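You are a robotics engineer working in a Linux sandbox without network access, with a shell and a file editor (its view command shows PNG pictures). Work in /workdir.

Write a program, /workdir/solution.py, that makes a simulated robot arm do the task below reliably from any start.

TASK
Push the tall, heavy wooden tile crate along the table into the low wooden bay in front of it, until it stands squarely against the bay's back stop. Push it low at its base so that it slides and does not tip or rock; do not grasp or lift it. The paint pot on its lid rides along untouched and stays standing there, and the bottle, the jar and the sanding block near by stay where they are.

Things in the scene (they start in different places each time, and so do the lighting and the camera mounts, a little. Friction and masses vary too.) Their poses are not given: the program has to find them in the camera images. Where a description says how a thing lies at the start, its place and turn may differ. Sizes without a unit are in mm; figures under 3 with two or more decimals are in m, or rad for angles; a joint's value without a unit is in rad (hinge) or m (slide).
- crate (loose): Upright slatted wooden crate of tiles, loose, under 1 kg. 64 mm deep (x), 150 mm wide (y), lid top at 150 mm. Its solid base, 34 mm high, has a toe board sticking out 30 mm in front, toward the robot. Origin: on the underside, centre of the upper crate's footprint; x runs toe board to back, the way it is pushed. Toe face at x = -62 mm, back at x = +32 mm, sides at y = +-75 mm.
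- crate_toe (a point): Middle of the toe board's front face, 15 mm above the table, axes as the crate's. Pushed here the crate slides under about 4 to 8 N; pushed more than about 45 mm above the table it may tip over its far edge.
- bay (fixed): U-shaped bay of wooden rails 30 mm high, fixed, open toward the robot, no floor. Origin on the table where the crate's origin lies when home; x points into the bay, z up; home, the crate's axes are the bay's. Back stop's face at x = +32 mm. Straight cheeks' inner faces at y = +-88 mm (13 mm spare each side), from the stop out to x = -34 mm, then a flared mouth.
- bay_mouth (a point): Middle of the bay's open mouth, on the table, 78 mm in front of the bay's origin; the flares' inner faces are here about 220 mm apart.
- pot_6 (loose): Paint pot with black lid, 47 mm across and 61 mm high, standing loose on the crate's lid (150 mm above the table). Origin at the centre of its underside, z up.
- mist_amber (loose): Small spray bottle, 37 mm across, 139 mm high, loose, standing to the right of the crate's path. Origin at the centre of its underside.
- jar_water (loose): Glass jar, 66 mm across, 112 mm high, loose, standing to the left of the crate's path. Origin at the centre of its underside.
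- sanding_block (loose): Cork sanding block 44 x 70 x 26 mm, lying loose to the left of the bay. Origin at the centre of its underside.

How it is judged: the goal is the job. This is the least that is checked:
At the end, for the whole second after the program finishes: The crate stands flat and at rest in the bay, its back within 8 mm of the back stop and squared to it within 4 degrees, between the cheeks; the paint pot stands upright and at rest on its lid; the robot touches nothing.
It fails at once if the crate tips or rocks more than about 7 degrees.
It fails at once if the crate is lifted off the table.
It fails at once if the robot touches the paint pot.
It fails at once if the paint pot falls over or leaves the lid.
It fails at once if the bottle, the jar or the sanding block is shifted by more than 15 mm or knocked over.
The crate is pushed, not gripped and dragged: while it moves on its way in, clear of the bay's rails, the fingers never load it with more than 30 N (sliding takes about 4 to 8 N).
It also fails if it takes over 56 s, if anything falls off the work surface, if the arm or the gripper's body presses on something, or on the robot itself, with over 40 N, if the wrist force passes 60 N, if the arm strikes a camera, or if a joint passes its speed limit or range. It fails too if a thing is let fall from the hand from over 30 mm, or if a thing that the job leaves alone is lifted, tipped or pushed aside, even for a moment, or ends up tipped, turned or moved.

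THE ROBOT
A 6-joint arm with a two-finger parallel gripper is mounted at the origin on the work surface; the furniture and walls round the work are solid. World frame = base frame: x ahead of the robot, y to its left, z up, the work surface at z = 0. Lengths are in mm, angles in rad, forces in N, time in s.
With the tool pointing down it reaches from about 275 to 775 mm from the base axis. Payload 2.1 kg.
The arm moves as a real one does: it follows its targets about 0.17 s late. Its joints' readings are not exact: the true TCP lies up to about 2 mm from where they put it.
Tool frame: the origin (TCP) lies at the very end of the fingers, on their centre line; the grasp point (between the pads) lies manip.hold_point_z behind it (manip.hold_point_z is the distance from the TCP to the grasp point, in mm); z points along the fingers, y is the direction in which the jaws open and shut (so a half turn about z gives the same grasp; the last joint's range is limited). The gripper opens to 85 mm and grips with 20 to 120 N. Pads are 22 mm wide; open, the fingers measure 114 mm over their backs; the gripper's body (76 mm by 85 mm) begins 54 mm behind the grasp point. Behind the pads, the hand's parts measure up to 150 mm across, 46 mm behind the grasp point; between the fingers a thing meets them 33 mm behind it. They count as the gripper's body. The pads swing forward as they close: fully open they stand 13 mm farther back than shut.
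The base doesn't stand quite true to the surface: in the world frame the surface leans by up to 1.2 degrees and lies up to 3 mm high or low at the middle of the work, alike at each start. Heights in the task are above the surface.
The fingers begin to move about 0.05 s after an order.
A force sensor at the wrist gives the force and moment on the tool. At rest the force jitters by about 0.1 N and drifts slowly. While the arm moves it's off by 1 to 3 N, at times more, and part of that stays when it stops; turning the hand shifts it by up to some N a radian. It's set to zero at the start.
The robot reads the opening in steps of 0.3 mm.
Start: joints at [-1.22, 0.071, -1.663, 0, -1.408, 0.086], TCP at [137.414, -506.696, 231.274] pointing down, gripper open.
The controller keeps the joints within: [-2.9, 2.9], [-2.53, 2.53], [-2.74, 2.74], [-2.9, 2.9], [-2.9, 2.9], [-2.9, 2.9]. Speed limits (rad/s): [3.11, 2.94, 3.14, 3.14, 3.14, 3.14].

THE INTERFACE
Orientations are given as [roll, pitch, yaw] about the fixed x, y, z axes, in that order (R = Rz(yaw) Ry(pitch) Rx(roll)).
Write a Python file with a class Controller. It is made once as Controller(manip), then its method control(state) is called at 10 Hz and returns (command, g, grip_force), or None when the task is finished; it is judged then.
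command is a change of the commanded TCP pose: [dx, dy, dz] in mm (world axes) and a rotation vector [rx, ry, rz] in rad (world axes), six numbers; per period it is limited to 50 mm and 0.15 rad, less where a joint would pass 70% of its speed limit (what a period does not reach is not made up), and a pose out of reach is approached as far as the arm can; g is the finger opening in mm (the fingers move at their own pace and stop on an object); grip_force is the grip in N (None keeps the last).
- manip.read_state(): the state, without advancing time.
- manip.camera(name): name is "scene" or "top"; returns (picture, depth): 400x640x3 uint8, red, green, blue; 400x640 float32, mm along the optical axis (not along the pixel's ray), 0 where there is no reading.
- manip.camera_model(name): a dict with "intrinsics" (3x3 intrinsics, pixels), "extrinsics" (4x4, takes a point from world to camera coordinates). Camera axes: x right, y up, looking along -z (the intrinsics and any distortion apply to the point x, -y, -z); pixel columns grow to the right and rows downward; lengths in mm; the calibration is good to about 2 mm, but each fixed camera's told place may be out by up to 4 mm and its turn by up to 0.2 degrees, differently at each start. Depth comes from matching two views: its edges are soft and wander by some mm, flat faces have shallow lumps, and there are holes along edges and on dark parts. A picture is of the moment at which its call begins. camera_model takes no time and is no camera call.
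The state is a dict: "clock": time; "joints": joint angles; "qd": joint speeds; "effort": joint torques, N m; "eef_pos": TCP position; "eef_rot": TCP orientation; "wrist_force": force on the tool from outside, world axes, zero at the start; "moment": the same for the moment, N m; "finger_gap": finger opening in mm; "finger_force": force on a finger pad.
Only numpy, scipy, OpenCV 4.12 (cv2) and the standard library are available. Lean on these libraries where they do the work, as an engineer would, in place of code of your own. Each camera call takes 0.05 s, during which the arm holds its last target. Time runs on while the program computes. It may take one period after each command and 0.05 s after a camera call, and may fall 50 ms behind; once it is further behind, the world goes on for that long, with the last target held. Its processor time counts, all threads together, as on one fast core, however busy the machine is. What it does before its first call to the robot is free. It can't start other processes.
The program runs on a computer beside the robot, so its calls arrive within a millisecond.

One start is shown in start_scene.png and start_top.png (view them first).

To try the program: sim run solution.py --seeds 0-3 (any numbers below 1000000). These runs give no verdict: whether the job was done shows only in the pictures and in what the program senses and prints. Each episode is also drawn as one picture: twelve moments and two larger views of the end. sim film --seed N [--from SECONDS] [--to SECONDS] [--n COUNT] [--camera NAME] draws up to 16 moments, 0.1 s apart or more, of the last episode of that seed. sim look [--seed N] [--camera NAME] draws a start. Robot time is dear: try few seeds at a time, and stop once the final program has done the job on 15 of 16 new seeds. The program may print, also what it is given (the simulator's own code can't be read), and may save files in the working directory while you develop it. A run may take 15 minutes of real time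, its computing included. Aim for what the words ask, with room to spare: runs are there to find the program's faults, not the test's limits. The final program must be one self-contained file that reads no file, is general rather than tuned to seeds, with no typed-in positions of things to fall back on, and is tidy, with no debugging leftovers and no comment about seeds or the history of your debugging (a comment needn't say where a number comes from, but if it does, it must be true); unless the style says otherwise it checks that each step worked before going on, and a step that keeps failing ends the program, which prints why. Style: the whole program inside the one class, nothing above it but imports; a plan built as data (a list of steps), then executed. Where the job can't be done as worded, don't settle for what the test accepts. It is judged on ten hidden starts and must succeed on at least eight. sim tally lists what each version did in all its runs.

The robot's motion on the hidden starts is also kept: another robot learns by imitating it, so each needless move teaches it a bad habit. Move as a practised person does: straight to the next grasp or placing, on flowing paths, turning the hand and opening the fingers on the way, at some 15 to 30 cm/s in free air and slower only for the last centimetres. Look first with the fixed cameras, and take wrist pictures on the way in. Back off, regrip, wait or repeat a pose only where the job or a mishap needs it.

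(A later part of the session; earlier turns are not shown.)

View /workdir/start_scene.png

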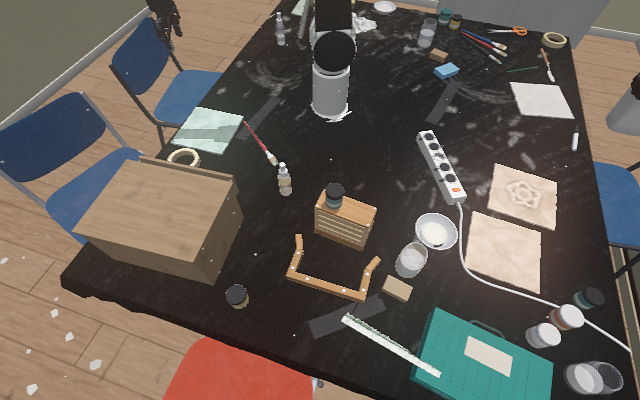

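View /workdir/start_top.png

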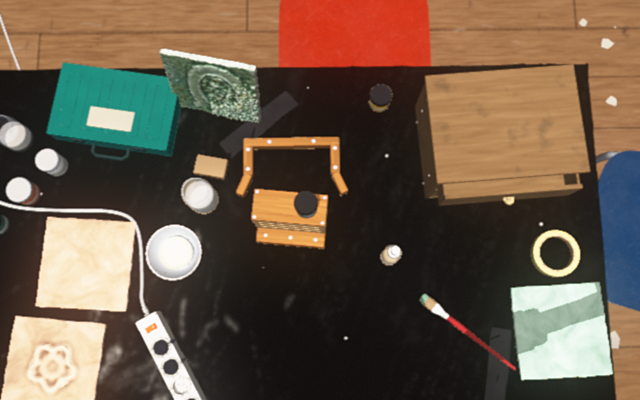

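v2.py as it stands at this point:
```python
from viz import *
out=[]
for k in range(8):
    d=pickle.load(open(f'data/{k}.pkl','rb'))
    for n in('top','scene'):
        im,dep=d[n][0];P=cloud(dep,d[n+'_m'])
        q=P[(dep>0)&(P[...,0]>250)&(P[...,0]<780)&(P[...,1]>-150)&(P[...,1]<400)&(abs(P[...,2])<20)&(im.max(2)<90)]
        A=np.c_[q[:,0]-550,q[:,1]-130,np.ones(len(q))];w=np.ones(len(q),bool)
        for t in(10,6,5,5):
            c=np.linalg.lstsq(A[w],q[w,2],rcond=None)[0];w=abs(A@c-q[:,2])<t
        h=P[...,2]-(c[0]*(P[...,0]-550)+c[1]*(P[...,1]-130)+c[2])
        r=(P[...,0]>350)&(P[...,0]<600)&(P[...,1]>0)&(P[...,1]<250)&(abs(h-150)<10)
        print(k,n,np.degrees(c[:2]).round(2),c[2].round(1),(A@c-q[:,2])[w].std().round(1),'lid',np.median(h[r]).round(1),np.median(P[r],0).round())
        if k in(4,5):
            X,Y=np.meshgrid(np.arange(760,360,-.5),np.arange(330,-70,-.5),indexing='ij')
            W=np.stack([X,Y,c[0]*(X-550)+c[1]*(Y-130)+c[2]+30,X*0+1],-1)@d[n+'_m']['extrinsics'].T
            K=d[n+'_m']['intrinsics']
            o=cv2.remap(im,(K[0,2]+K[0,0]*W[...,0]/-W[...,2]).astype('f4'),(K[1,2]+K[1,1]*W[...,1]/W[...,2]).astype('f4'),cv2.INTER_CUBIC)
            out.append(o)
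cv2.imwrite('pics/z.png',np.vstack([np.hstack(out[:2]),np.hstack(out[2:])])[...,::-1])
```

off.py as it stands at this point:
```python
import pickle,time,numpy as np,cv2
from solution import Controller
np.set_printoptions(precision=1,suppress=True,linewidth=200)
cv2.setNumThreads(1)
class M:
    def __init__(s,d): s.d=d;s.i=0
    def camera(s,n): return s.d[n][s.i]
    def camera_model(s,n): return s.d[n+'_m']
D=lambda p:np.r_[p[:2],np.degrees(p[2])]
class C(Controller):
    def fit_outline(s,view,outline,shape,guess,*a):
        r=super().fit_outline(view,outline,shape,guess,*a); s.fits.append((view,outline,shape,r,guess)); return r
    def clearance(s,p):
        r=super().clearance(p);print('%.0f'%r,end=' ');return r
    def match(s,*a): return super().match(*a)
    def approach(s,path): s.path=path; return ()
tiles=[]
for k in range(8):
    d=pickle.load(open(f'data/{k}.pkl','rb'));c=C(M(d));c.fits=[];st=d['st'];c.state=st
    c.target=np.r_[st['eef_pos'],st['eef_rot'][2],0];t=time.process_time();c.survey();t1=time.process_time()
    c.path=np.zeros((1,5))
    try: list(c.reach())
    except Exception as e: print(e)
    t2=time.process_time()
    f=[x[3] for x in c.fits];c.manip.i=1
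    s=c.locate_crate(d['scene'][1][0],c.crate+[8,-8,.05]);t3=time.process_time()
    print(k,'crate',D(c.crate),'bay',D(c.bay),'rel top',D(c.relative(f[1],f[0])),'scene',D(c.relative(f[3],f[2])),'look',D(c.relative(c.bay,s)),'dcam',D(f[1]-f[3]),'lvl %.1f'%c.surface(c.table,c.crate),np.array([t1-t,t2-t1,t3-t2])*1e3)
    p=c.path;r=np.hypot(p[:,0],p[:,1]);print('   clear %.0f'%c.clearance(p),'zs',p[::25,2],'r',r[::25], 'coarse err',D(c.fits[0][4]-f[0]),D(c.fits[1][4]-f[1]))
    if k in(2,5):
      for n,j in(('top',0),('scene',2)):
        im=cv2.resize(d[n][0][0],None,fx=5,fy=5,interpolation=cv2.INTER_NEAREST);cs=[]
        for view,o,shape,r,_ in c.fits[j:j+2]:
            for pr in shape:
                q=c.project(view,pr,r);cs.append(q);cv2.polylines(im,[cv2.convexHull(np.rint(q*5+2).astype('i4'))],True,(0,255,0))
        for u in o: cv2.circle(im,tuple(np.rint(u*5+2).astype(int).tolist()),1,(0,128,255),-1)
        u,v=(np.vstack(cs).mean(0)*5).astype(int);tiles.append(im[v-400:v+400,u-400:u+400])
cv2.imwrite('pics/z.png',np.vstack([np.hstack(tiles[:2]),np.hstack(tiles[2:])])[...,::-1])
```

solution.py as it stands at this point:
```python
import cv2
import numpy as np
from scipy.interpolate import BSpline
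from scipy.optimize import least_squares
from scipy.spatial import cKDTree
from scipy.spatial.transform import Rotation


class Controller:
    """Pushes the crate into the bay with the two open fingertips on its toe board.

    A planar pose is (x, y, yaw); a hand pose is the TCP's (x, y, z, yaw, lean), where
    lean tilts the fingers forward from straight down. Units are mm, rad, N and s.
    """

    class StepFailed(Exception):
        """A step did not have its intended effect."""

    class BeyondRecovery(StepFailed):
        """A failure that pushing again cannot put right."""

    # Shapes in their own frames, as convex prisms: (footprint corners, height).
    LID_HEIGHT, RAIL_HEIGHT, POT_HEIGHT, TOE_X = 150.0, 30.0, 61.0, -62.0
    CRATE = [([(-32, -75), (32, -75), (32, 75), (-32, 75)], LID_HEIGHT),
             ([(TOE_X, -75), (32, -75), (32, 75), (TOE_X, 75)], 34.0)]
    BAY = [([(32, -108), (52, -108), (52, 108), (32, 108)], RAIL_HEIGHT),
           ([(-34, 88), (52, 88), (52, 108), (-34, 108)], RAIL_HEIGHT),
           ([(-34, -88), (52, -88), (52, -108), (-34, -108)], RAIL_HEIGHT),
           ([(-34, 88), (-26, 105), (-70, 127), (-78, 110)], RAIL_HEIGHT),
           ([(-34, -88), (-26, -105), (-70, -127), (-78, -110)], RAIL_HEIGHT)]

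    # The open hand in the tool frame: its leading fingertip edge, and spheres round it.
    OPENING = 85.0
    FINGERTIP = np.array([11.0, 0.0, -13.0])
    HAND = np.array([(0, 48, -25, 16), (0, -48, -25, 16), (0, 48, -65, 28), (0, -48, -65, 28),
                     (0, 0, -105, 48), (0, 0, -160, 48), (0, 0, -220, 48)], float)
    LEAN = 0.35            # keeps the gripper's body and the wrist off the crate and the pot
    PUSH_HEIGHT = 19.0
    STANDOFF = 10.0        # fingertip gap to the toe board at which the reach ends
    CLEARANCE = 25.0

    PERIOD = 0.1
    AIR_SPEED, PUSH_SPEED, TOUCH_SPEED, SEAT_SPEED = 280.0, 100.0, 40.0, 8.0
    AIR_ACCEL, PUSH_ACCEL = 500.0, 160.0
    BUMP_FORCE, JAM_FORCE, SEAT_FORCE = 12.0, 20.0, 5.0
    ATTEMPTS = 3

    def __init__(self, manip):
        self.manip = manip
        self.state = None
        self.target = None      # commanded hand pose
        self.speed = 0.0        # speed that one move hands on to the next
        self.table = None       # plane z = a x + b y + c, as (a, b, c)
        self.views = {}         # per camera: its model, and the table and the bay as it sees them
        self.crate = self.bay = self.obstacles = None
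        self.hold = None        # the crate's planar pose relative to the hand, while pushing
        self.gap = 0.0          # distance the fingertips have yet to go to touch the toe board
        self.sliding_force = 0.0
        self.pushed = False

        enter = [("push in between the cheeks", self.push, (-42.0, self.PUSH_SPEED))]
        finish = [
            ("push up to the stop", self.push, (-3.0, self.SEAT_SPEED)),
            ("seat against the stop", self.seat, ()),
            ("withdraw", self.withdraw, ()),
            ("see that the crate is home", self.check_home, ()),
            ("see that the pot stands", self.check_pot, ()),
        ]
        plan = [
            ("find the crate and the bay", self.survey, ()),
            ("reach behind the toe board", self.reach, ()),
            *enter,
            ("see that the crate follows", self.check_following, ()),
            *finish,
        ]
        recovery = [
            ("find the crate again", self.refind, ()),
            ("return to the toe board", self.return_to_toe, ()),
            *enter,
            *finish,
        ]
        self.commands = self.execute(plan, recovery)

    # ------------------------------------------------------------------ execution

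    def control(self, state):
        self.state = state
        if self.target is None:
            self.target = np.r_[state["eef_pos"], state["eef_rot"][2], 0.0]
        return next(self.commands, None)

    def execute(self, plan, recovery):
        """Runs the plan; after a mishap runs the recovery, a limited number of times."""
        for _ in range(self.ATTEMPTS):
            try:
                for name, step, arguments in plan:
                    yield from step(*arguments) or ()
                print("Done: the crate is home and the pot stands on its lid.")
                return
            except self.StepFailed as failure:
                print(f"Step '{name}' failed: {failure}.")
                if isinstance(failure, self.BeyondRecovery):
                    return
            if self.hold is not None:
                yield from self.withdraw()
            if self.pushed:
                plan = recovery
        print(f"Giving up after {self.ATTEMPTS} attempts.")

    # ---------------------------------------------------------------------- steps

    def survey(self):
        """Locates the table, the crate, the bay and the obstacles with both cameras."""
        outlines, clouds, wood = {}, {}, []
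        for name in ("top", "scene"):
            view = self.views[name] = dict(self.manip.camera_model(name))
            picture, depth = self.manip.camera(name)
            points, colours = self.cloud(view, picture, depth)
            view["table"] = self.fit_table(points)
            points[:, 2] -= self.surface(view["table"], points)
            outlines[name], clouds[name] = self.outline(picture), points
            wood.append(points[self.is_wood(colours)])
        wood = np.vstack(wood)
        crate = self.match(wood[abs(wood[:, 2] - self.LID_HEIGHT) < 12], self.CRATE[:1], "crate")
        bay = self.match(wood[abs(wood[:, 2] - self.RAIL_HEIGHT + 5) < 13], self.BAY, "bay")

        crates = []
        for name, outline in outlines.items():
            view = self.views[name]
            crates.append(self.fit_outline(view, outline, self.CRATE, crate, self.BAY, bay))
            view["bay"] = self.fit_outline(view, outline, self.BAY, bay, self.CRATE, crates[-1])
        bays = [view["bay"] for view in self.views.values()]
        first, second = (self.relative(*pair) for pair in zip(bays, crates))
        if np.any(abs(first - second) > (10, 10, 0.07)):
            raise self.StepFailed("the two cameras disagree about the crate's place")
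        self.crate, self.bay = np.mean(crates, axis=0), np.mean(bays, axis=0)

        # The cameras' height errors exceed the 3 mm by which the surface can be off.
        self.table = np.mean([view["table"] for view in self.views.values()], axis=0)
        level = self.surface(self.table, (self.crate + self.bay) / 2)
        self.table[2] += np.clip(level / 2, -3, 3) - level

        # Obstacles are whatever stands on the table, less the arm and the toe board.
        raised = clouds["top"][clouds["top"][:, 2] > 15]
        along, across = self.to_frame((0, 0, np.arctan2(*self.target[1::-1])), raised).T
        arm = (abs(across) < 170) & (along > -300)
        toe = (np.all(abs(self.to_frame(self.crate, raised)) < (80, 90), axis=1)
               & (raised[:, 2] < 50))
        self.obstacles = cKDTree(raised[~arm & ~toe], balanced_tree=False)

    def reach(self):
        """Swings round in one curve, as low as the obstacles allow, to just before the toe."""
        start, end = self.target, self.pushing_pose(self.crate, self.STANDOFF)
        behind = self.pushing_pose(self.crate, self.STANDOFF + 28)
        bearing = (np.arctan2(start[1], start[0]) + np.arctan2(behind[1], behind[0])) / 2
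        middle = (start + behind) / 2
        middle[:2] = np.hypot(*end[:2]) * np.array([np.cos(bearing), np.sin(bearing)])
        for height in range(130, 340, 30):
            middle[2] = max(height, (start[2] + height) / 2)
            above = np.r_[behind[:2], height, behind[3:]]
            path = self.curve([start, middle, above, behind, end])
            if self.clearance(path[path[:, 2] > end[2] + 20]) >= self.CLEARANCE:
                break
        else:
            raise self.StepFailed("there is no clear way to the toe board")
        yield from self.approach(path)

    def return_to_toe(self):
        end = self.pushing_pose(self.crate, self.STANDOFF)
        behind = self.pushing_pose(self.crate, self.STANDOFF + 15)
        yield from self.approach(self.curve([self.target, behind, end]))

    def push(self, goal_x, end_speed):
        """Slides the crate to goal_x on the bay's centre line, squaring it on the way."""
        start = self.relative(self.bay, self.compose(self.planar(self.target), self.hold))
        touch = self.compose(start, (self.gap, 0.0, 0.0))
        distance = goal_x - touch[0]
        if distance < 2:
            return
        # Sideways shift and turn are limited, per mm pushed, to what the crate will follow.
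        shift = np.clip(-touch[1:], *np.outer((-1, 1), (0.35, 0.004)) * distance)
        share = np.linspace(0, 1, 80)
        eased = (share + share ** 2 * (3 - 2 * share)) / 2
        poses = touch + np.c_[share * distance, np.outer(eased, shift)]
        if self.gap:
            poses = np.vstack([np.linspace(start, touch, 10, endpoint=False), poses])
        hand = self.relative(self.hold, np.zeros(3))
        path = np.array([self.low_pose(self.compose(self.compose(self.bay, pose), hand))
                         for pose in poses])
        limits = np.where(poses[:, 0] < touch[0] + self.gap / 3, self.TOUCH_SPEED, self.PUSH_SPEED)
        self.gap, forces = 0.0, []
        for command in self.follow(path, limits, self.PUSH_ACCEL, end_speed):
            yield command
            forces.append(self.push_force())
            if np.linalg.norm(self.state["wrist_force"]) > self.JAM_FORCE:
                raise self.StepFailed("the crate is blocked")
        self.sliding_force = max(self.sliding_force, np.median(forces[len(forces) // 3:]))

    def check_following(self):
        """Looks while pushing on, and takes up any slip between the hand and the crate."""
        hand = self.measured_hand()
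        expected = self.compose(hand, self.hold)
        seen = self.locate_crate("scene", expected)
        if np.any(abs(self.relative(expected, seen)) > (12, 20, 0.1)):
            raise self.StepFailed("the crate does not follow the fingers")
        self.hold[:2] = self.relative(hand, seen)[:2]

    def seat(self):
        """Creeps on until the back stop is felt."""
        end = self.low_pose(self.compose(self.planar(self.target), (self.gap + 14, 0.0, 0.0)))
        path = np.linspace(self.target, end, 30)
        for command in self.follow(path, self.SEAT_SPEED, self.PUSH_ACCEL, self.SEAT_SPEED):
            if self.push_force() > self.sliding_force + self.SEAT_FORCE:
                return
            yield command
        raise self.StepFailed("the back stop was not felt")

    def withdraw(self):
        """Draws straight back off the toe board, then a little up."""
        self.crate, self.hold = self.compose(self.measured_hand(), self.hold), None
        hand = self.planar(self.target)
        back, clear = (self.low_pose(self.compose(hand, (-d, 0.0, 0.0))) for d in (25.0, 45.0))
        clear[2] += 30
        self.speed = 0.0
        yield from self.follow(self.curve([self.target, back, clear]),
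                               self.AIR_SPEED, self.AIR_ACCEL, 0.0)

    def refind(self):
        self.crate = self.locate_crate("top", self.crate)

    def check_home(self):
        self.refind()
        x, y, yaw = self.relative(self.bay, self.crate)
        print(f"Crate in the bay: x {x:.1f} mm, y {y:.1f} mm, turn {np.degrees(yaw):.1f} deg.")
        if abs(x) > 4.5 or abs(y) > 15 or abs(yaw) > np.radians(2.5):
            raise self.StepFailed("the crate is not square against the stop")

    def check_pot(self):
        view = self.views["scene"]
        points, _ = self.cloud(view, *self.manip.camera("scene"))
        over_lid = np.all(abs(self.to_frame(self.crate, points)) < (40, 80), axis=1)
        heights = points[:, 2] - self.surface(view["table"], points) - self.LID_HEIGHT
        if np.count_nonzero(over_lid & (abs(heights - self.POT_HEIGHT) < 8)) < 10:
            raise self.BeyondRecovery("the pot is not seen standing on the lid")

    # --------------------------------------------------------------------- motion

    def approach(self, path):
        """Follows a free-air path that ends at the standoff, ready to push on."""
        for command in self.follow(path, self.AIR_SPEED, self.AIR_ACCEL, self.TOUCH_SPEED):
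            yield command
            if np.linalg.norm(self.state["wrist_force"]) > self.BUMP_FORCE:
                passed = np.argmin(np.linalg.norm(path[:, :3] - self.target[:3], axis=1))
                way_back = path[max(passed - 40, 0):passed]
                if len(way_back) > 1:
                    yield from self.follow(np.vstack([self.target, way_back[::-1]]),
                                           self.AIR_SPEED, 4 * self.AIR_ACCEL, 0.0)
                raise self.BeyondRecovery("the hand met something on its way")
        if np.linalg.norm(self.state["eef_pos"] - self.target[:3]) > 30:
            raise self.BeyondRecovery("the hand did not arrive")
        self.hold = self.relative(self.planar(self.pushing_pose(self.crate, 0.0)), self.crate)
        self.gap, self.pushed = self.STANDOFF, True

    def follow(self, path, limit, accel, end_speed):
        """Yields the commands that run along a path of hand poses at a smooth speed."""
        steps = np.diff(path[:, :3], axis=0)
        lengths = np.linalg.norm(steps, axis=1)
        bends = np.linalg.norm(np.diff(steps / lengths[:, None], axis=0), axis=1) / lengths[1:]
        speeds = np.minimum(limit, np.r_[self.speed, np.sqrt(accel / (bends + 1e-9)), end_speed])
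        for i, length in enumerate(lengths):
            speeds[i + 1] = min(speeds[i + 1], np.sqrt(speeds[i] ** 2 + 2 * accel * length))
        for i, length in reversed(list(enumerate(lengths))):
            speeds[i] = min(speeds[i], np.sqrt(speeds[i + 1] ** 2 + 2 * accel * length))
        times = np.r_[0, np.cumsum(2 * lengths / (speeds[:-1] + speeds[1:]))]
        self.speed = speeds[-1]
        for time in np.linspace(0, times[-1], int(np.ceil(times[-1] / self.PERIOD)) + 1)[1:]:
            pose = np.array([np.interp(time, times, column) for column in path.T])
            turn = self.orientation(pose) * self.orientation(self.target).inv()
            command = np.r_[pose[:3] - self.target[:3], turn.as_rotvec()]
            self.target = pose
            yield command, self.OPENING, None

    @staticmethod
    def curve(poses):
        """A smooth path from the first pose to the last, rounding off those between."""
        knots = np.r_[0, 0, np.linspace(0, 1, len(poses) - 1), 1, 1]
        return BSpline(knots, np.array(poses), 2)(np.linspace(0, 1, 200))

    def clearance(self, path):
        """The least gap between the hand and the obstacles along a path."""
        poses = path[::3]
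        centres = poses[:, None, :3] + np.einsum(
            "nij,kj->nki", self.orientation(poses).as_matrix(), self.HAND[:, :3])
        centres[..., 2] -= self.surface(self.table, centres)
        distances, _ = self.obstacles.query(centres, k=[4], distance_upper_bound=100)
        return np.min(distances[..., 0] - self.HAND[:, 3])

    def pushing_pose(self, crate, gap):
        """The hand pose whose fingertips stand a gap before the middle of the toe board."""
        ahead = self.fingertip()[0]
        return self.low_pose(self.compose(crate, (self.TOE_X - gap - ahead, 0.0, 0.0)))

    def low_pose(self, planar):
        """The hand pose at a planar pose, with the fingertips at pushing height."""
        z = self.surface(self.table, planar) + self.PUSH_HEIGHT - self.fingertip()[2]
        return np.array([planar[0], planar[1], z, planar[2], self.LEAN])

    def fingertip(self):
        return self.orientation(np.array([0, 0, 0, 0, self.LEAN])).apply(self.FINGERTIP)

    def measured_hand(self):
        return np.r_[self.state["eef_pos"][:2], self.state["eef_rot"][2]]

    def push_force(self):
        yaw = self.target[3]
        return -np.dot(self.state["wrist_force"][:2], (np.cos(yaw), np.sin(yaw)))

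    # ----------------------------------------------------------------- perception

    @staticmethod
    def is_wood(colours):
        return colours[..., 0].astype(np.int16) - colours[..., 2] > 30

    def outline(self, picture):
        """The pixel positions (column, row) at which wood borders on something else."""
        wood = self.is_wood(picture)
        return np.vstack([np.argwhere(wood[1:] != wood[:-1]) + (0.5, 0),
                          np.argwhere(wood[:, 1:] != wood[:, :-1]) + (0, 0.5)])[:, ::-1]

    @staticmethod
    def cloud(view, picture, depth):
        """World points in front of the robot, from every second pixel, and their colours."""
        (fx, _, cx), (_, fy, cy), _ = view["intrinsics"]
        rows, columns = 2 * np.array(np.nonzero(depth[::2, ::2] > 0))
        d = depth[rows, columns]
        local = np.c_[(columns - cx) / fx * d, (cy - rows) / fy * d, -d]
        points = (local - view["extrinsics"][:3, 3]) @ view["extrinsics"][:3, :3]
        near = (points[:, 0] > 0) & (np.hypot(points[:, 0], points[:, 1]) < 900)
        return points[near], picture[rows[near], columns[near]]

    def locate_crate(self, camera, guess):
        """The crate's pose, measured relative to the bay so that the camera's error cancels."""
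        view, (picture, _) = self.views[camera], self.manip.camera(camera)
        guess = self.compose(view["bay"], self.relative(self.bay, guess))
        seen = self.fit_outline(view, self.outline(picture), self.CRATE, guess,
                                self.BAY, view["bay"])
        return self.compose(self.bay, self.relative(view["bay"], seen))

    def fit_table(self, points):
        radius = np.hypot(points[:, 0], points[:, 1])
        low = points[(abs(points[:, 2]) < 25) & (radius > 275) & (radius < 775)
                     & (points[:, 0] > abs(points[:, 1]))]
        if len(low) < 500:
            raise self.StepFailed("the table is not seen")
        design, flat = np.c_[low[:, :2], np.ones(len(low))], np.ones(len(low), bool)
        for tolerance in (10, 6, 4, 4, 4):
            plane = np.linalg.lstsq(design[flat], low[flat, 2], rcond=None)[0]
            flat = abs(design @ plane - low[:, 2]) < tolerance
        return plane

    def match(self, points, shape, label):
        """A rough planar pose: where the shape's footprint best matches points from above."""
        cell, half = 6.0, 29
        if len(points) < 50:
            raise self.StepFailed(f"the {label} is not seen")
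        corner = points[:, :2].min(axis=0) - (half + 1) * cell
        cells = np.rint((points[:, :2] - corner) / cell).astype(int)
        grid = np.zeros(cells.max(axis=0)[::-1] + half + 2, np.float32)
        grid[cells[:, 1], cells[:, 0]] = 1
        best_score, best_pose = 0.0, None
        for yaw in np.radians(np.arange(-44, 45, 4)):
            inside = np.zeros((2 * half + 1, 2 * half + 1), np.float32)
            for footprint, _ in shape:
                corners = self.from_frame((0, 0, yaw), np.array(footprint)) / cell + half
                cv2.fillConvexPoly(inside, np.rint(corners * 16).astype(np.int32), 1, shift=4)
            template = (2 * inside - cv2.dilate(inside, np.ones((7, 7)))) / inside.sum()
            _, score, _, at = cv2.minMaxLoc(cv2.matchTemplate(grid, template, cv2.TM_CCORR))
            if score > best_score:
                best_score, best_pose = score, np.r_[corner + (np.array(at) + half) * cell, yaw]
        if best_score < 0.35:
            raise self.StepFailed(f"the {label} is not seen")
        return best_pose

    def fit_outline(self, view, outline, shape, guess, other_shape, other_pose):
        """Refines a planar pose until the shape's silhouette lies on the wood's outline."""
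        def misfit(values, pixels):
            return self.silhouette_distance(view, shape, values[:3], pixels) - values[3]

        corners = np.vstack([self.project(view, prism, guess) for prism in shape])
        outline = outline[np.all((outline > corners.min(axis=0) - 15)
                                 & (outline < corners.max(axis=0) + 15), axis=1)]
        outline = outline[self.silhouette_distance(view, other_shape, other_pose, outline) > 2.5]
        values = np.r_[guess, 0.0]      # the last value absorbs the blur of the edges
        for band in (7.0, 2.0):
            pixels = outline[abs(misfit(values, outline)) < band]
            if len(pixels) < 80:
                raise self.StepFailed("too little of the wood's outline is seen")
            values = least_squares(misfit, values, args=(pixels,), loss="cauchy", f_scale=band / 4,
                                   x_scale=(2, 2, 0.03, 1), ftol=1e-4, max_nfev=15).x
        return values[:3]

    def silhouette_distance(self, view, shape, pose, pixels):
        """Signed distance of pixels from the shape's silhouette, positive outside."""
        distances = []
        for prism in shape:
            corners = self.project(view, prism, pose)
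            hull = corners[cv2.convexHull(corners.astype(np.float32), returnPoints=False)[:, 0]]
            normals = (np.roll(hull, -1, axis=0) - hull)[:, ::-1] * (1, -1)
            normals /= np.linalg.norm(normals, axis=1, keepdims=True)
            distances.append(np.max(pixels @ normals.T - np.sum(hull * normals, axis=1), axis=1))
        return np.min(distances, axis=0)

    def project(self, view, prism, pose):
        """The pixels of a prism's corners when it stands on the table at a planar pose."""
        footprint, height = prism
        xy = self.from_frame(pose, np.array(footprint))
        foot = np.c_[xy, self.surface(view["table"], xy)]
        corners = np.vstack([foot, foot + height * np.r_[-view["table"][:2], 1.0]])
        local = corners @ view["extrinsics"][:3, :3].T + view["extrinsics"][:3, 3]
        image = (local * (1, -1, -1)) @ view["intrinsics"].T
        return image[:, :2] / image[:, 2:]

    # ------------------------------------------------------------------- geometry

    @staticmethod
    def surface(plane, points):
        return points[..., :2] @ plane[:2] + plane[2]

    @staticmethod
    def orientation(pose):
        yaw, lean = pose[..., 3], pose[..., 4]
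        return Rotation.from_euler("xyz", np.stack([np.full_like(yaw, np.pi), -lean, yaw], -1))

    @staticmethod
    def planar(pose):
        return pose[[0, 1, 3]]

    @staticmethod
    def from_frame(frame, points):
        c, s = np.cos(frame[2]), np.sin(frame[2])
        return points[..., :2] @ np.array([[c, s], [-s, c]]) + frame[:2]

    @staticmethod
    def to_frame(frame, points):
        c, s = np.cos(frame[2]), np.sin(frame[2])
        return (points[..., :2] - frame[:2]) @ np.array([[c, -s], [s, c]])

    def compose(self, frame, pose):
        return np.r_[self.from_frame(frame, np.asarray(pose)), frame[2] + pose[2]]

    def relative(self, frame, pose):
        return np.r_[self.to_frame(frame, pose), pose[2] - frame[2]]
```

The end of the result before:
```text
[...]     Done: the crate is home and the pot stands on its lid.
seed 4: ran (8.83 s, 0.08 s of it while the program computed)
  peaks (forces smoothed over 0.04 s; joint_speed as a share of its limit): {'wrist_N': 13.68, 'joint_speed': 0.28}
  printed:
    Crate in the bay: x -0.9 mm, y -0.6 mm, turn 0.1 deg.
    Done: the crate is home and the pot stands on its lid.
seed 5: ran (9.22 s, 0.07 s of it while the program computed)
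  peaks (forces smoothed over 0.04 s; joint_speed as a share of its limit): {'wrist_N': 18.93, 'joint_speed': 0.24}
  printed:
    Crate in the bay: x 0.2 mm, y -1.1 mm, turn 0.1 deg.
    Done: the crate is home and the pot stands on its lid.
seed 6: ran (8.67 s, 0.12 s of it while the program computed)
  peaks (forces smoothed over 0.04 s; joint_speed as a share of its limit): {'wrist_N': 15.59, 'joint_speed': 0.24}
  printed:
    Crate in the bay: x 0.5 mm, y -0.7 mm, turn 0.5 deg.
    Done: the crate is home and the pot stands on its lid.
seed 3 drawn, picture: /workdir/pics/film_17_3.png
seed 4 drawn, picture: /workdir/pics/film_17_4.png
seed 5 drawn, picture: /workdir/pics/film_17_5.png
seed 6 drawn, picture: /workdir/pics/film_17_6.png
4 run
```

```bash
cd /workdir; cat > off2.py <<'E'
import pickle,numpy as np
from solution import Controller
np.set_printoptions(precision=1,suppress=True,linewidth=200)
class M:
    def __init__(s,d,g): s.d=d;s.g=np.array(g)
    def camera(s,n): i,z=s.d[n][0]; return np.clip(i*s.g,0,255).astype('u1'),z
    def camera_model(s,n): return s.d[n+'_m']
class C(Controller):
    def approach(s,path): s.path=path; return ()
for k in range(8):
    d=pickle.load(open(f'data/{k}.pkl','rb'));o=[]
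    for g in([1,1,1],[.65]*3,[1.35]*3,[.9,1,1.1],[1.1,1,.9]):
        c=C(M(d,g));st=d['st'];c.target=np.r_[st['eef_pos'],st['eef_rot'][2],0]
        try: c.survey();o.append(c.relative(c.bay,c.crate)*[1,1,57.3])
        except Exception as e: print(g,e);continue
        if len(o)==1:
            list(c.reach());P=c.obstacles.data;b=P[(P[:,0]>350)&(P[:,0]<545)&(P[:,1]>-140)&(P[:,1]<0)&(P[:,2]>50)]
            b=b[np.abs(c.to_frame(c.crate,b)[:,1])>95];ctr=np.median(b[b[:,2]>b[:,2].max()-40],0)
            cen=c.path[:,None,:3]+np.einsum('nij,kj->nki',c.orientation(c.path).as_matrix(),c.HAND[:,:3])
            dist=np.hypot(np.maximum(np.linalg.norm(cen[...,:2]-ctr[:2],axis=-1)-19,0),np.maximum(cen[...,2]-139,0))-c.HAND[:,3]
            print(k,'bottle',ctr,'top %.0f'%b[:,2].max(),'clear %.0f'%dist.min(),end=' ')
    print('light dev',np.abs(np.array(o)-o[0]).max(0))
E
python3 off2.py; sed -n 1,265p solution.py
```

```text
0 bottle [ 539.7 -115.8  137.1] top 163 clear 130 light dev [1.6 1.2 0.6]
1 bottle [ 540.8 -115.3  136.9] top 160 clear 128 light dev [0.1 0.9 0.2]
2 bottle [ 539.5 -117.4  145.6] top 166 clear 154 light dev [0.1 1.3 0.8]
3 bottle [435.3 -40.7 116.1] top 137 clear 28 light dev [0.4 1.3 0.1]
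4 bottle [ 539.6 -115.   143.3] top 164 clear 131 light dev [0.7 0.5 0.1]
5 bottle [ 540.1 -115.2  138.9] top 162 clear 99 light dev [0.9 0.2 0.6]
6 bottle [ 539.7 -115.1  137.4] top 161 clear 94 light dev [2.7 1.8 0.3]
7 bottle [ 540.1 -111.8  129.8] top 158 clear 124 light dev [3.1 2.3 0.1]
import cv2
import numpy as np
from scipy.interpolate import BSpline
from scipy.optimize import least_squares
from scipy.spatial import cKDTree
from scipy.spatial.transform import Rotation


class Controller:
    """Pushes the crate into the bay with the two open fingertips on its toe board.

    A planar pose is (x, y, yaw); a hand pose is the TCP's (x, y, z, yaw, lean), where
    lean tilts the fingers forward from straight down. Units are mm, rad, N and s.
    """

    class StepFailed(Exception):
        """A step did not have its intended effect."""

    class BeyondRecovery(StepFailed):
        """A failure that pushing again cannot put right."""

    # Shapes in their own frames, as convex prisms: (footprint corners, height).
    LID_HEIGHT, RAIL_HEIGHT, POT_HEIGHT, TOE_X = 150.0, 30.0, 61.0, -62.0
    CRATE = [([(-32, -75), (32, -75), (32, 75), (-32, 75)], LID_HEIGHT),
             ([(TOE_X, -75), (32, -75), (32, 75), (TOE_X, 75)], 34.0)]
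    BAY = [([(32, -108), (52, -108), (52, 108), (32, 108)], RAIL_HEIGHT),
           ([(-34, 88), (52, 88), (52, 108), (-34, 108)], RAIL_HEIGHT),
           ([(-34, -88), (52, -88), (52, -108), (-34, -108)], RAIL_HEIGHT),
           ([(-34, 88), (-26, 105), (-70, 127), (-78, 110)], RAIL_HEIGHT),
           ([(-34, -88), (-26, -105), (-70, -127), (-78, -110)], RAIL_HEIGHT)]

    # The open hand in the tool frame: its leading fingertip edge, and spheres round it.
    OPENING = 85.0
    FINGERTIP = np.array([11.0, 0.0, -13.0])
    HAND = np.array([(0, 48, -25, 16), (0, -48, -25, 16), (0, 48, -65, 28), (0, -48, -65, 28),
                     (0, 0, -105, 48), (0, 0, -160, 48), (0, 0, -220, 48)], float)
    LEAN = 0.35            # keeps the gripper's body and the wrist off the crate and the pot
    PUSH_HEIGHT = 19.0
    STANDOFF = 10.0        # fingertip gap to the toe board at which the reach ends
    CLEARANCE = 25.0

    PERIOD = 0.1
    AIR_SPEED, PUSH_SPEED, TOUCH_SPEED, SEAT_SPEED = 280.0, 100.0, 40.0, 8.0
    AIR_ACCEL, PUSH_ACCEL = 500.0, 160.0
    BUMP_FORCE, JAM_FORCE, SEAT_FORCE = 12.0, 20.0, 5.0
    ATTEMPTS = 3

    def __init__(self, manip):
        self.manip = manip
        self.state = None
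        self.target = None      # commanded hand pose
        self.speed = 0.0        # speed that one move hands on to the next
        self.table = None       # plane z = a x + b y + c, as (a, b, c)
        self.views = {}         # per camera: its model, and the table and the bay as it sees them
        self.crate = self.bay = self.obstacles = None
        self.hold = None        # the crate's planar pose relative to the hand, while pushing
        self.gap = 0.0          # distance the fingertips have yet to go to touch the toe board
        self.sliding_force = 0.0
        self.pushed = False

        enter = [("push in between the cheeks", self.push, (-42.0, self.PUSH_SPEED))]
        finish = [
            ("push up to the stop", self.push, (-3.0, self.SEAT_SPEED)),
            ("seat against the stop", self.seat, ()),
            ("withdraw", self.withdraw, ()),
            ("see that the crate is home", self.check_home, ()),
            ("see that the pot stands", self.check_pot, ()),
        ]
        plan = [
            ("find the crate and the bay", self.survey, ()),
            ("reach behind the toe board", self.reach, ()),
            *enter,
            ("see that the crate follows", self.check_following, ()),
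            *finish,
        ]
        recovery = [
            ("find the crate again", self.refind, ()),
            ("return to the toe board", self.return_to_toe, ()),
            *enter,
            *finish,
        ]
        self.commands = self.execute(plan, recovery)

    # ------------------------------------------------------------------ execution

    def control(self, state):
        self.state = state
        if self.target is None:
            self.target = np.r_[state["eef_pos"], state["eef_rot"][2], 0.0]
        return next(self.commands, None)

    def execute(self, plan, recovery):
        """Runs the plan; after a mishap runs the recovery, a limited number of times."""
        for _ in range(self.ATTEMPTS):
            try:
                for name, step, arguments in plan:
                    yield from step(*arguments) or ()
                print("Done: the crate is home and the pot stands on its lid.")
                return
            except self.StepFailed as failure:
                print(f"Step '{name}' failed: {failure}.")
                if isinstance(failure, self.BeyondRecovery):
                    return
            if self.hold is not None:
                yield from self.withdraw()
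            if self.pushed:
                plan = recovery
        print(f"Giving up after {self.ATTEMPTS} attempts.")

    # ---------------------------------------------------------------------- steps

    def survey(self):
        """Locates the table, the crate, the bay and the obstacles with both cameras."""
        outlines, clouds, wood = {}, {}, []
        for name in ("top", "scene"):
            view = self.views[name] = dict(self.manip.camera_model(name))
            picture, depth = self.manip.camera(name)
            points, colours = self.cloud(view, picture, depth)
            view["table"] = self.fit_table(points)
            points[:, 2] -= self.surface(view["table"], points)
            outlines[name], clouds[name] = self.outline(picture), points
            wood.append(points[self.is_wood(colours)])
        wood = np.vstack(wood)
        crate = self.match(wood[abs(wood[:, 2] - self.LID_HEIGHT) < 12], self.CRATE[:1], "crate")
        bay = self.match(wood[abs(wood[:, 2] - self.RAIL_HEIGHT + 5) < 13], self.BAY, "bay")

        crates = []
        for name, outline in outlines.items():
            view = self.views[name]
            crates.append(self.fit_outline(view, outline, self.CRATE, crate, self.BAY, bay))
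            view["bay"] = self.fit_outline(view, outline, self.BAY, bay, self.CRATE, crates[-1])
        bays = [view["bay"] for view in self.views.values()]
        first, second = (self.relative(*pair) for pair in zip(bays, crates))
        if np.any(abs(first - second) > (10, 10, 0.07)):
            raise self.StepFailed("the two cameras disagree about the crate's place")
        self.crate, self.bay = np.mean(crates, axis=0), np.mean(bays, axis=0)

        # The cameras' height errors exceed the 3 mm by which the surface can be off.
        self.table = np.mean([view["table"] for view in self.views.values()], axis=0)
        level = self.surface(self.table, (self.crate + self.bay) / 2)
        self.table[2] += np.clip(level / 2, -3, 3) - level

        # Obstacles are whatever stands on the table, less the arm and the toe board.
        raised = clouds["top"][clouds["top"][:, 2] > 15]
        along, across = self.to_frame((0, 0, np.arctan2(*self.target[1::-1])), raised).T
        arm = (abs(across) < 170) & (along > -300)
        toe = (np.all(abs(self.to_frame(self.crate, raised)) < (80, 90), axis=1)
               & (raised[:, 2] < 50))
        self.obstacles = cKDTree(raised[~arm & ~toe], balanced_tree=False)

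    def reach(self):
        """Swings round in one curve, as low as the obstacles allow, to just before the toe."""
        start, end = self.target, self.pushing_pose(self.crate, self.STANDOFF)
        behind = self.pushing_pose(self.crate, self.STANDOFF + 28)
        bearing = (np.arctan2(start[1], start[0]) + np.arctan2(behind[1], behind[0])) / 2
        middle = (start + behind) / 2
        middle[:2] = np.hypot(*end[:2]) * np.array([np.cos(bearing), np.sin(bearing)])
        for height in range(130, 340, 30):
            middle[2] = max(height, (start[2] + height) / 2)
            above = np.r_[behind[:2], height, behind[3:]]
            path = self.curve([start, middle, above, behind, end])
            if self.clearance(path[path[:, 2] > end[2] + 20]) >= self.CLEARANCE:
                break
        else:
            raise self.StepFailed("there is no clear way to the toe board")
        yield from self.approach(path)

    def return_to_toe(self):
        end = self.pushing_pose(self.crate, self.STANDOFF)
        behind = self.pushing_pose(self.crate, self.STANDOFF + 15)
        yield from self.approach(self.curve([self.target, behind, end]))

    def push(self, goal_x, end_speed):
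        """Slides the crate to goal_x on the bay's centre line, squaring it on the way."""
        start = self.relative(self.bay, self.compose(self.planar(self.target), self.hold))
        touch = self.compose(start, (self.gap, 0.0, 0.0))
        distance = goal_x - touch[0]
        if distance < 2:
            return
        # Sideways shift and turn are limited, per mm pushed, to what the crate will follow.
        shift = np.clip(-touch[1:], *np.outer((-1, 1), (0.35, 0.004)) * distance)
        share = np.linspace(0, 1, 80)
        eased = (share + share ** 2 * (3 - 2 * share)) / 2
        poses = touch + np.c_[share * distance, np.outer(eased, shift)]
        if self.gap:
            poses = np.vstack([np.linspace(start, touch, 10, endpoint=False), poses])
        hand = self.relative(self.hold, np.zeros(3))
        path = np.array([self.low_pose(self.compose(self.compose(self.bay, pose), hand))
                         for pose in poses])
        limits = np.where(poses[:, 0] < touch[0] + self.gap / 3, self.TOUCH_SPEED, self.PUSH_SPEED)
        self.gap, forces = 0.0, []
        for command in self.follow(path, limits, self.PUSH_ACCEL, end_speed):
            yield command
            forces.append(self.push_force())
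            if np.linalg.norm(self.state["wrist_force"]) > self.JAM_FORCE:
                raise self.StepFailed("the crate is blocked")
        self.sliding_force = max(self.sliding_force, np.median(forces[len(forces) // 3:]))

    def check_following(self):
        """Looks while pushing on, and takes up any slip between the hand and the crate."""
        hand = self.measured_hand()
        expected = self.compose(hand, self.hold)
        seen = self.locate_crate("scene", expected)
        if np.any(abs(self.relative(expected, seen)) > (12, 20, 0.1)):
            raise self.StepFailed("the crate does not follow the fingers")
        self.hold[:2] = self.relative(hand, seen)[:2]

    def seat(self):
        """Creeps on until the back stop is felt."""
        end = self.low_pose(self.compose(self.planar(self.target), (self.gap + 14, 0.0, 0.0)))
        path = np.linspace(self.target, end, 30)
        for command in self.follow(path, self.SEAT_SPEED, self.PUSH_ACCEL, self.SEAT_SPEED):
            if self.push_force() > self.sliding_force + self.SEAT_FORCE:
                return
            yield command
        raise self.StepFailed("the back stop was not felt")

    def withdraw(self):
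        """Draws straight back off the toe board, then a little up."""
        self.crate, self.hold = self.compose(self.measured_hand(), self.hold), None
        hand = self.planar(self.target)
        back, clear = (self.low_pose(self.compose(hand, (-d, 0.0, 0.0))) for d in (25.0, 45.0))
        clear[2] += 30
        self.speed = 0.0
        yield from self.follow(self.curve([self.target, back, clear]),
                               self.AIR_SPEED, self.AIR_ACCEL, 0.0)

    def refind(self):
        self.crate = self.locate_crate("top", self.crate)

    def check_home(self):
        self.refind()
        x, y, yaw = self.relative(self.bay, self.crate)
        print(f"Crate in the bay: x {x:.1f} mm, y {y:.1f} mm, turn {np.degrees(yaw):.1f} deg.")
        if abs(x) > 4.5 or abs(y) > 15 or abs(yaw) > np.radians(2.5):
            raise self.StepFailed("the crate is not square against the stop")

    def check_pot(self):
        view = self.views["scene"]
        points, _ = self.cloud(view, *self.manip.camera("scene"))
        over_lid = np.all(abs(self.to_frame(self.crate, points)) < (40, 80), axis=1)
        heights = points[:, 2] - self.surface(view["table"], points) - self.LID_HEIGHT
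        if np.count_nonzero(over_lid & (abs(heights - self.POT_HEIGHT) < 8)) < 10:
            raise self.BeyondRecovery("the pot is not seen standing on the lid")

    # --------------------------------------------------------------------- motion

    def approach(self, path):
        """Follows a free-air path that ends at the standoff, ready to push on."""
        for command in self.follow(path, self.AIR_SPEED, self.AIR_ACCEL, self.TOUCH_SPEED):
            yield command
            if np.linalg.norm(self.state["wrist_force"]) > self.BUMP_FORCE:
                passed = np.argmin(np.linalg.norm(path[:, :3] - self.target[:3], axis=1))
                way_back = path[max(passed - 40, 0):passed]
                if len(way_back) > 1:
                    yield from self.follow(np.vstack([self.target, way_back[::-1]]),
                                           self.AIR_SPEED, 4 * self.AIR_ACCEL, 0.0)
                raise self.BeyondRecovery("the hand met something on its way")
        if np.linalg.norm(self.state["eef_pos"] - self.target[:3]) > 30:
            raise self.BeyondRecovery("the hand did not arrive")
        self.hold = self.relative(self.planar(self.pushing_pose(self.crate, 0.0)), self.crate)
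        self.gap, self.pushed = self.STANDOFF, True

    def follow(self, path, limit, accel, end_speed):
        """Yields the commands that run along a path of hand poses at a smooth speed."""
```

```bash
cd /workdir; python3 - <<'E'
s=open('solution.py').read()
i=s.index('        for height in range(130');j=s.index('    def return_to_toe')
s=s[:i]+'''        options = []
        for height in range(130, 340, 30):
            middle[2] = max(height, (start[2] + height) / 2)
            above = np.r_[behind[:2], height, behind[3:]]
            path = self.curve([start, middle, above, behind, end])
            room = self.clearance(path[path[:, 2] > end[2] + 20])
            if room >= self.LEAST_CLEARANCE:
                options.append((height - 8 * min(room, self.AMPLE_CLEARANCE), path))
        if not options:
            raise self.StepFailed("there is no clear way to the toe board")
        yield from self.approach(min(options, key=lambda option: option[0])[1])

'''+s[j:]
s=s.replace("    CLEARANCE = 25.0","    LEAST_CLEARANCE, AMPLE_CLEARANCE = 15.0, 40.0")
s=s.replace('"""Swings round in one curve, as low as the obstacles allow, to just before the toe."""','"""Swings round to just before the toe in one low curve with room to spare."""')
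open('solution.py','w').write(s)
E
sed -i 's/P\[:,0\]<545/P[:,0]<515/; s/P\[:,1\]>-140/P[:,1]>-115/; s/P\[:,1\]<0/P[:,1]<20/; s/dist.min(),end/dist.min(),c.path[100,2].round(),end/' off2.py; python3 off2.py
```

```text
0 bottle [459.6 -68.7 115. ] top 136 clear 54 120.0 light dev [1.6 1.2 0.6]
1 bottle [ 428.2 -107.9  117.7] top 142 clear 42 120.0 light dev [0.1 0.9 0.2]
2 bottle [ 450.4 -108.8  113.7] top 135 clear 72 120.0 light dev [0.1 1.3 0.8]
3 bottle [434.  -38.2 115.7] top 137 clear 27 120.0 light dev [0.4 1.3 0.1]
4 bottle [397.5 -42.8 121.2] top 137 clear 27 120.0 light dev [0.7 0.5 0.1]
5 bottle [432.7 -71.6 113.5] top 137 clear 43 145.0 light dev [0.9 0.2 0.6]
6 bottle [470.9 -35.3 116.8] top 137 clear 32 120.0 light dev [2.7 1.8 0.3]
7 bottle [426.7 -63.8 115.6] top 135 clear 30 120.0 light dev [3.1 2.3 0.1]
```

```bash
cd /workdir; sim run solution.py --seeds 100-107
```

```text
seed 100: ran (8.87 s, 0.12 s of it while the program computed)
  peaks (forces smoothed over 0.04 s; joint_speed as a share of its limit): {'wrist_N': 17.93, 'joint_speed': 0.25}
  printed:
    Crate in the bay: x 0.3 mm, y -2.0 mm, turn 0.0 deg.
    Done: the crate is home and the pot stands on its lid.
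seed 101: ran (8.95 s)
  peaks (forces smoothed over 0.04 s; joint_speed as a share of its limit): {'wrist_N': 21.02, 'joint_speed': 0.23}
  printed:
    Crate in the bay: x 0.2 mm, y -0.4 mm, turn 0.5 deg.
    Done: the crate is home and the pot stands on its lid.
seed 102: ran (8.95 s, 0.1 s of it while the program computed)
  peaks (forces smoothed over 0.04 s; joint_speed as a share of its limit): {'wrist_N': 18.88, 'joint_speed': 0.24}
  printed:
    Crate in the bay: x 0.5 mm, y -1.1 mm, turn 0.4 deg.
    Done: the crate is home and the pot stands on its lid.
seed 103: ran (8.15 s)
  peaks (forces smoothed over 0.04 s; joint_speed as a share of its limit): {'wrist_N': 14.3, 'joint_speed': 0.22}
  printed:
    Crate in the bay: x 0.1 mm, y -0.3 mm, turn 0.4 deg.
    Done: the crate is home and the pot stands on its lid.
seed 104: ran (8.97 s, 0.12 s of it while the program computed)
  peaks (forces smoothed over 0.04 s; joint_speed as a share of its limit): {'wrist_N': 14.42, 'joint_speed': 0.29}
  printed:
    Crate in the bay: x 0.2 mm, y -1.4 mm, turn -0.3 deg.
    Done: the crate is home and the pot stands on its lid.
seed 105: ran (8.85 s)
  peaks (forces smoothed over 0.04 s; joint_speed as a share of its limit): {'wrist_N': 14.37, 'joint_speed': 0.21}
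  printed:
    Crate in the bay: x 0.2 mm, y -1.6 mm, turn 0.3 deg.
    Done: the crate is home and the pot stands on its lid.
seed 106: ran (8.64 s, 0.09 s of it while the program computed)
  peaks (forces smoothed over 0.04 s; joint_speed as a share of its limit): {'wrist_N': 14.93, 'joint_speed': 0.22}
  printed:
    Crate in the bay: x 1.0 mm, y -0.7 mm, turn 0.6 deg.
    Done: the crate is home and the pot stands on its lid.
seed 107: ran (8.43 s, 0.08 s of it while the program computed)
  peaks (forces smoothed over 0.04 s; joint_speed as a share of its limit): {'wrist_N': 14.94, 'joint_speed': 0.19}
  printed:
    Crate in the bay: x -0.1 mm, y 0.6 mm, turn 0.4 deg.
    Done: the crate is home and the pot stands on its lid.
seed 100 drawn, picture: /workdir/pics/film_25_100.png
seed 101 drawn, picture: /workdir/pics/film_25_101.png
seed 102 drawn, picture: /workdir/pics/film_25_102.png
seed 103 drawn, picture: /workdir/pics/film_25_103.png
seed 104 drawn, picture: /workdir/pics/film_25_104.png
seed 105 drawn, picture: /workdir/pics/film_25_105.png
seed 106 drawn, picture: /workdir/pics/film_25_106.png
seed 107 drawn, picture: /workdir/pics/film_25_107.png
8 run
```

```bash
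cd /workdir; sim run solution.py --seeds 108-115 | grep -v drawn; python3 - <<'E'
import cv2,glob,numpy as np
T=[]
for s in range(100,116):
    im=cv2.imread(glob.glob(f'pics/film_*_{s}.png')[0])
    a=im[:225,:300].astype(int);b=im[450:675,900:].astype(int)
    d=np.clip(abs(a-b)*4,0,255).astype('u1')[60:180,80:230]
    t=np.hstack([im[790:1030,180:450],cv2.resize(d,(300,240))]);cv2.putText(t,str(s),(3,15),0,.5,(0,255,255));T.append(t)
T+= [T[0]*0]*2
cv2.imwrite('pics/z.png',np.vstack([np.hstack(T[i:i+3]) for i in range(0,18,3)]))
E
sim tally
```

View /workdir/pics/z.png

```text
seed 108: ran (8.51 s, 0.06 s of it while the program computed)
  peaks (forces smoothed over 0.04 s; joint_speed as a share of its limit): {'wrist_N': 20.73, 'joint_speed': 0.22}
  printed:
    Crate in the bay: x 0.1 mm, y -0.9 mm, turn 0.1 deg.
    Done: the crate is home and the pot stands on its lid.
seed 109: ran (8.74 s, 0.09 s of it while the program computed)
  peaks (forces smoothed over 0.04 s; joint_speed as a share of its limit): {'wrist_N': 12.63, 'joint_speed': 0.23}
  printed:
    Crate in the bay: x 0.4 mm, y -1.5 mm, turn 0.5 deg.
    Done: the crate is home and the pot stands on its lid.
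seed 110: ran (8.72 s, 0.07 s of it while the program computed)
  peaks (forces smoothed over 0.04 s; joint_speed as a share of its limit): {'wrist_N': 14.08, 'joint_speed': 0.23}
  printed:
    Crate in the bay: x 0.3 mm, y 0.3 mm, turn 0.4 deg.
    Done: the crate is home and the pot stands on its lid.
seed 111: ran (8.72 s, 0.17 s of it while the program computed)
  peaks (forces smoothed over 0.04 s; joint_speed as a share of its limit): {'wrist_N': 15.87, 'joint_speed': 0.21}
  printed:
    Crate in the bay: x -0.5 mm, y 0.0 mm, turn 0.3 deg.
    Done: the crate is home and the pot stands on its lid.
seed 112: ran (9.15 s)
  peaks (forces smoothed over 0.04 s; joint_speed as a share of its limit): {'wrist_N': 14.44, 'joint_speed': 0.25}
  printed:
    Crate in the bay: x 1.0 mm, y -2.4 mm, turn 0.3 deg.
    Done: the crate is home and the pot stands on its lid.
seed 113: ran (8.92 s, 0.07 s of it while the program computed)
  peaks (forces smoothed over 0.04 s; joint_speed as a share of its limit): {'wrist_N': 14.8, 'joint_speed': 0.25}
  printed:
    Crate in the bay: x 0.1 mm, y -0.6 mm, turn 0.5 deg.
    Done: the crate is home and the pot stands on its lid.
seed 114: ran (8.9 s, 0.05 s of it while the program computed)
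  peaks (forces smoothed over 0.04 s; joint_speed as a share of its limit): {'wrist_N': 13.83, 'joint_speed': 0.22}
  printed:
    Crate in the bay: x 0.0 mm, y 0.0 mm, turn 0.5 deg.
    Done: the crate is home and the pot stands on its lid.
seed 115: ran (8.75 s)
  peaks (forces smoothed over 0.04 s; joint_speed as a share of its limit): {'wrist_N': 20.07, 'joint_speed': 0.23}
  printed:
    Crate in the bay: x 0.3 mm, y -0.5 mm, turn 0.4 deg.
    Done: the crate is home and the pot stands on its lid.
8 run
version 1, grab.py: 8 runs, on seeds 0-7; peak wrist force 0 N, highest fall 0 mm, largest shift of a thing to be left alone 0 mm
version 2, probe.py: 1 runs, on seeds 0; peak wrist force 0 N, highest fall 0 mm, largest shift of a thing to be left alone 0 mm
version 3, dev.py: 2 runs, on seeds 0-1; peak wrist force 18 N, highest fall 0 mm, largest shift of a thing to be left alone 0 mm
version 4, dev.py: 1 runs, on seeds 2; peak wrist force 22 N, highest fall 0 mm, largest shift of a thing to be left alone 0 mm
version 5, dev.py: 1 runs, on seeds 7; peak wrist force 13 N, highest fall 0 mm, largest shift of a thing to be left alone 0 mm
version 6, solution.py: 4 runs, on seeds 3-6; peak wrist force 19 N, highest fall 0 mm, largest shift of a thing to be left alone 0 mm
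version 7, solution.py as it stands: 16 runs, on seeds 100-115; peak wrist force 21 N, highest fall 0 mm, largest shift of a thing to be left alone 0 mm
```

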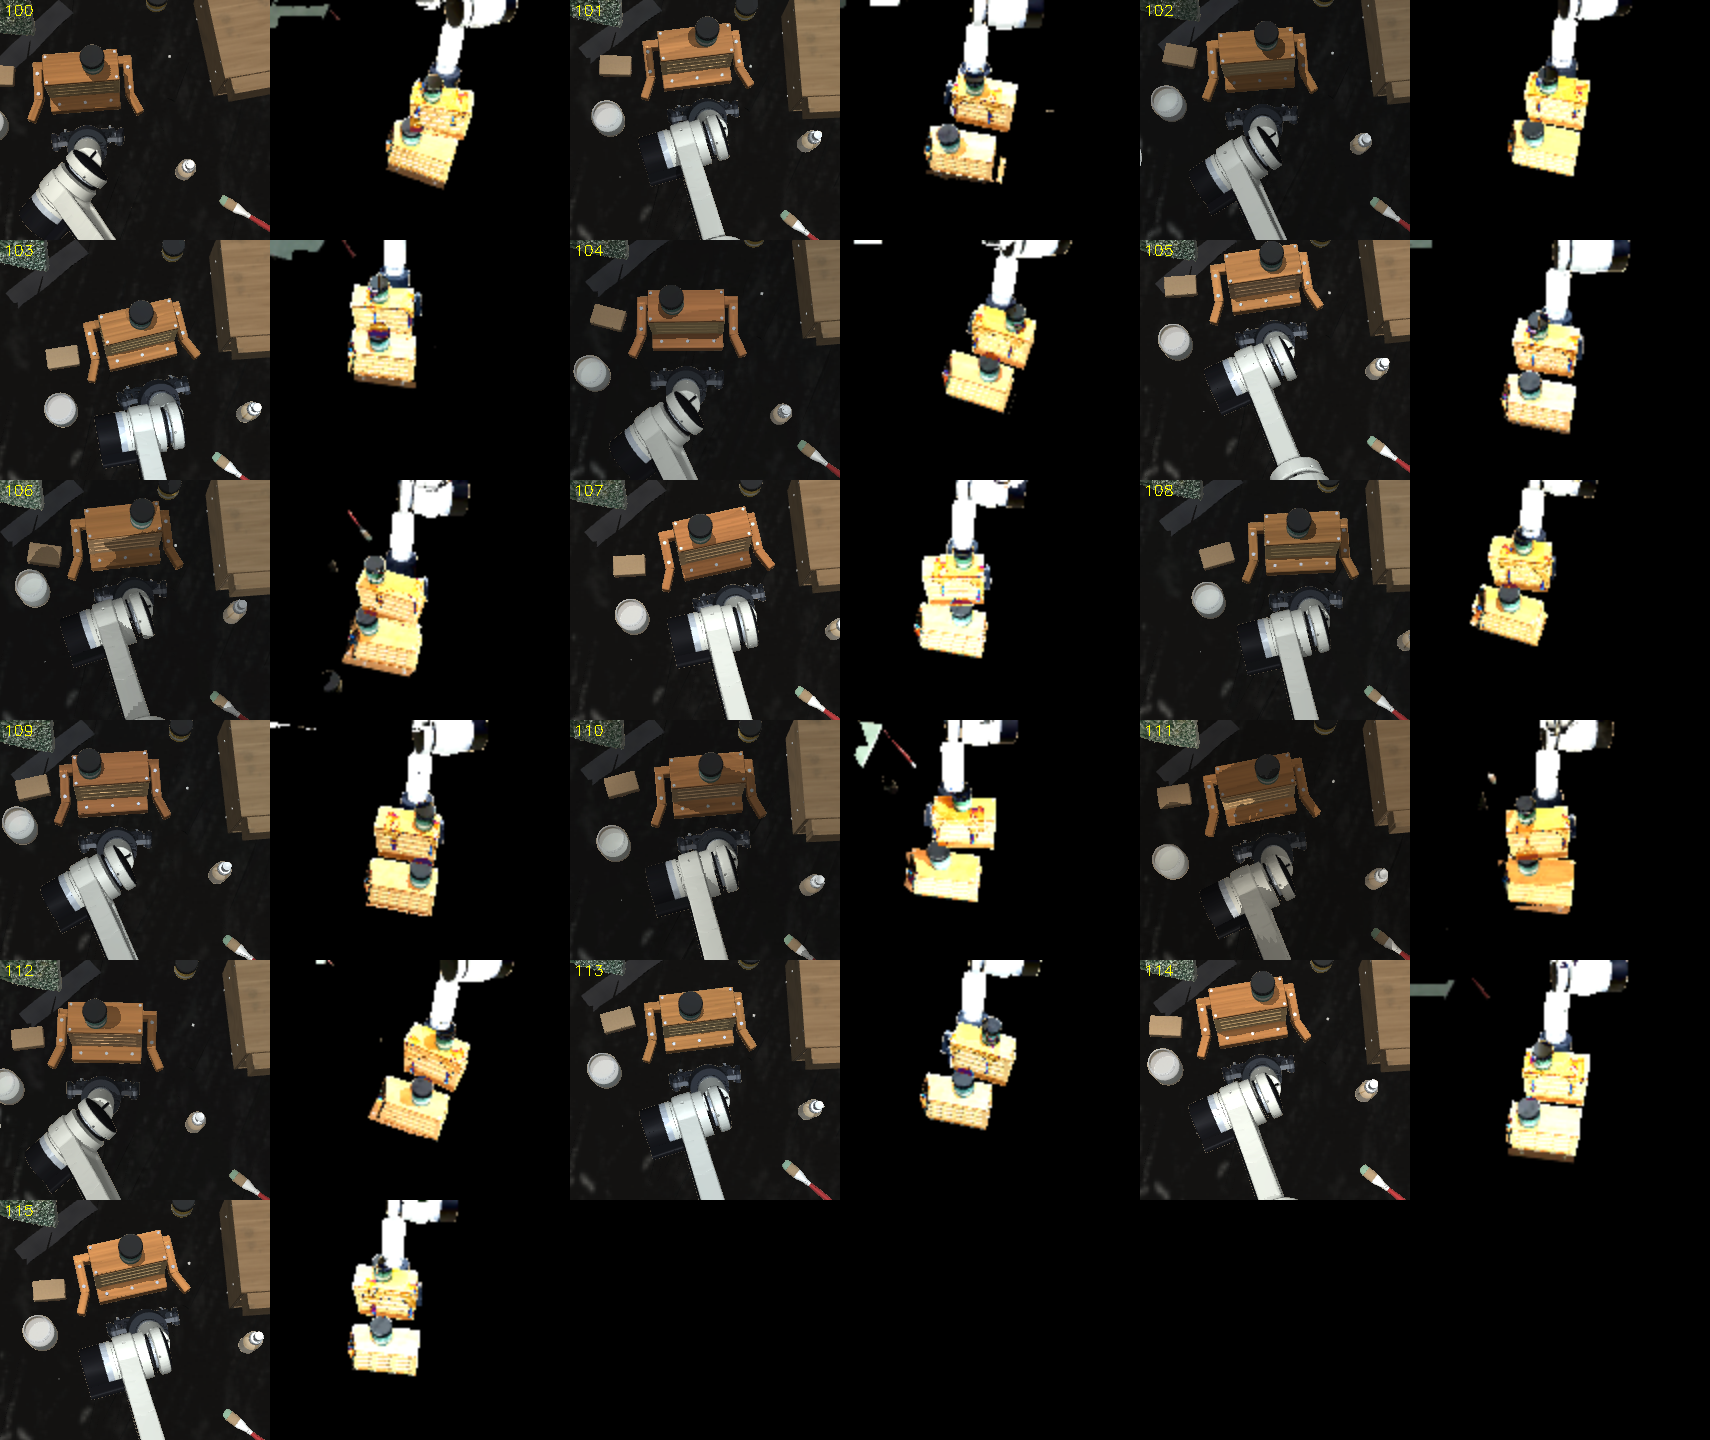

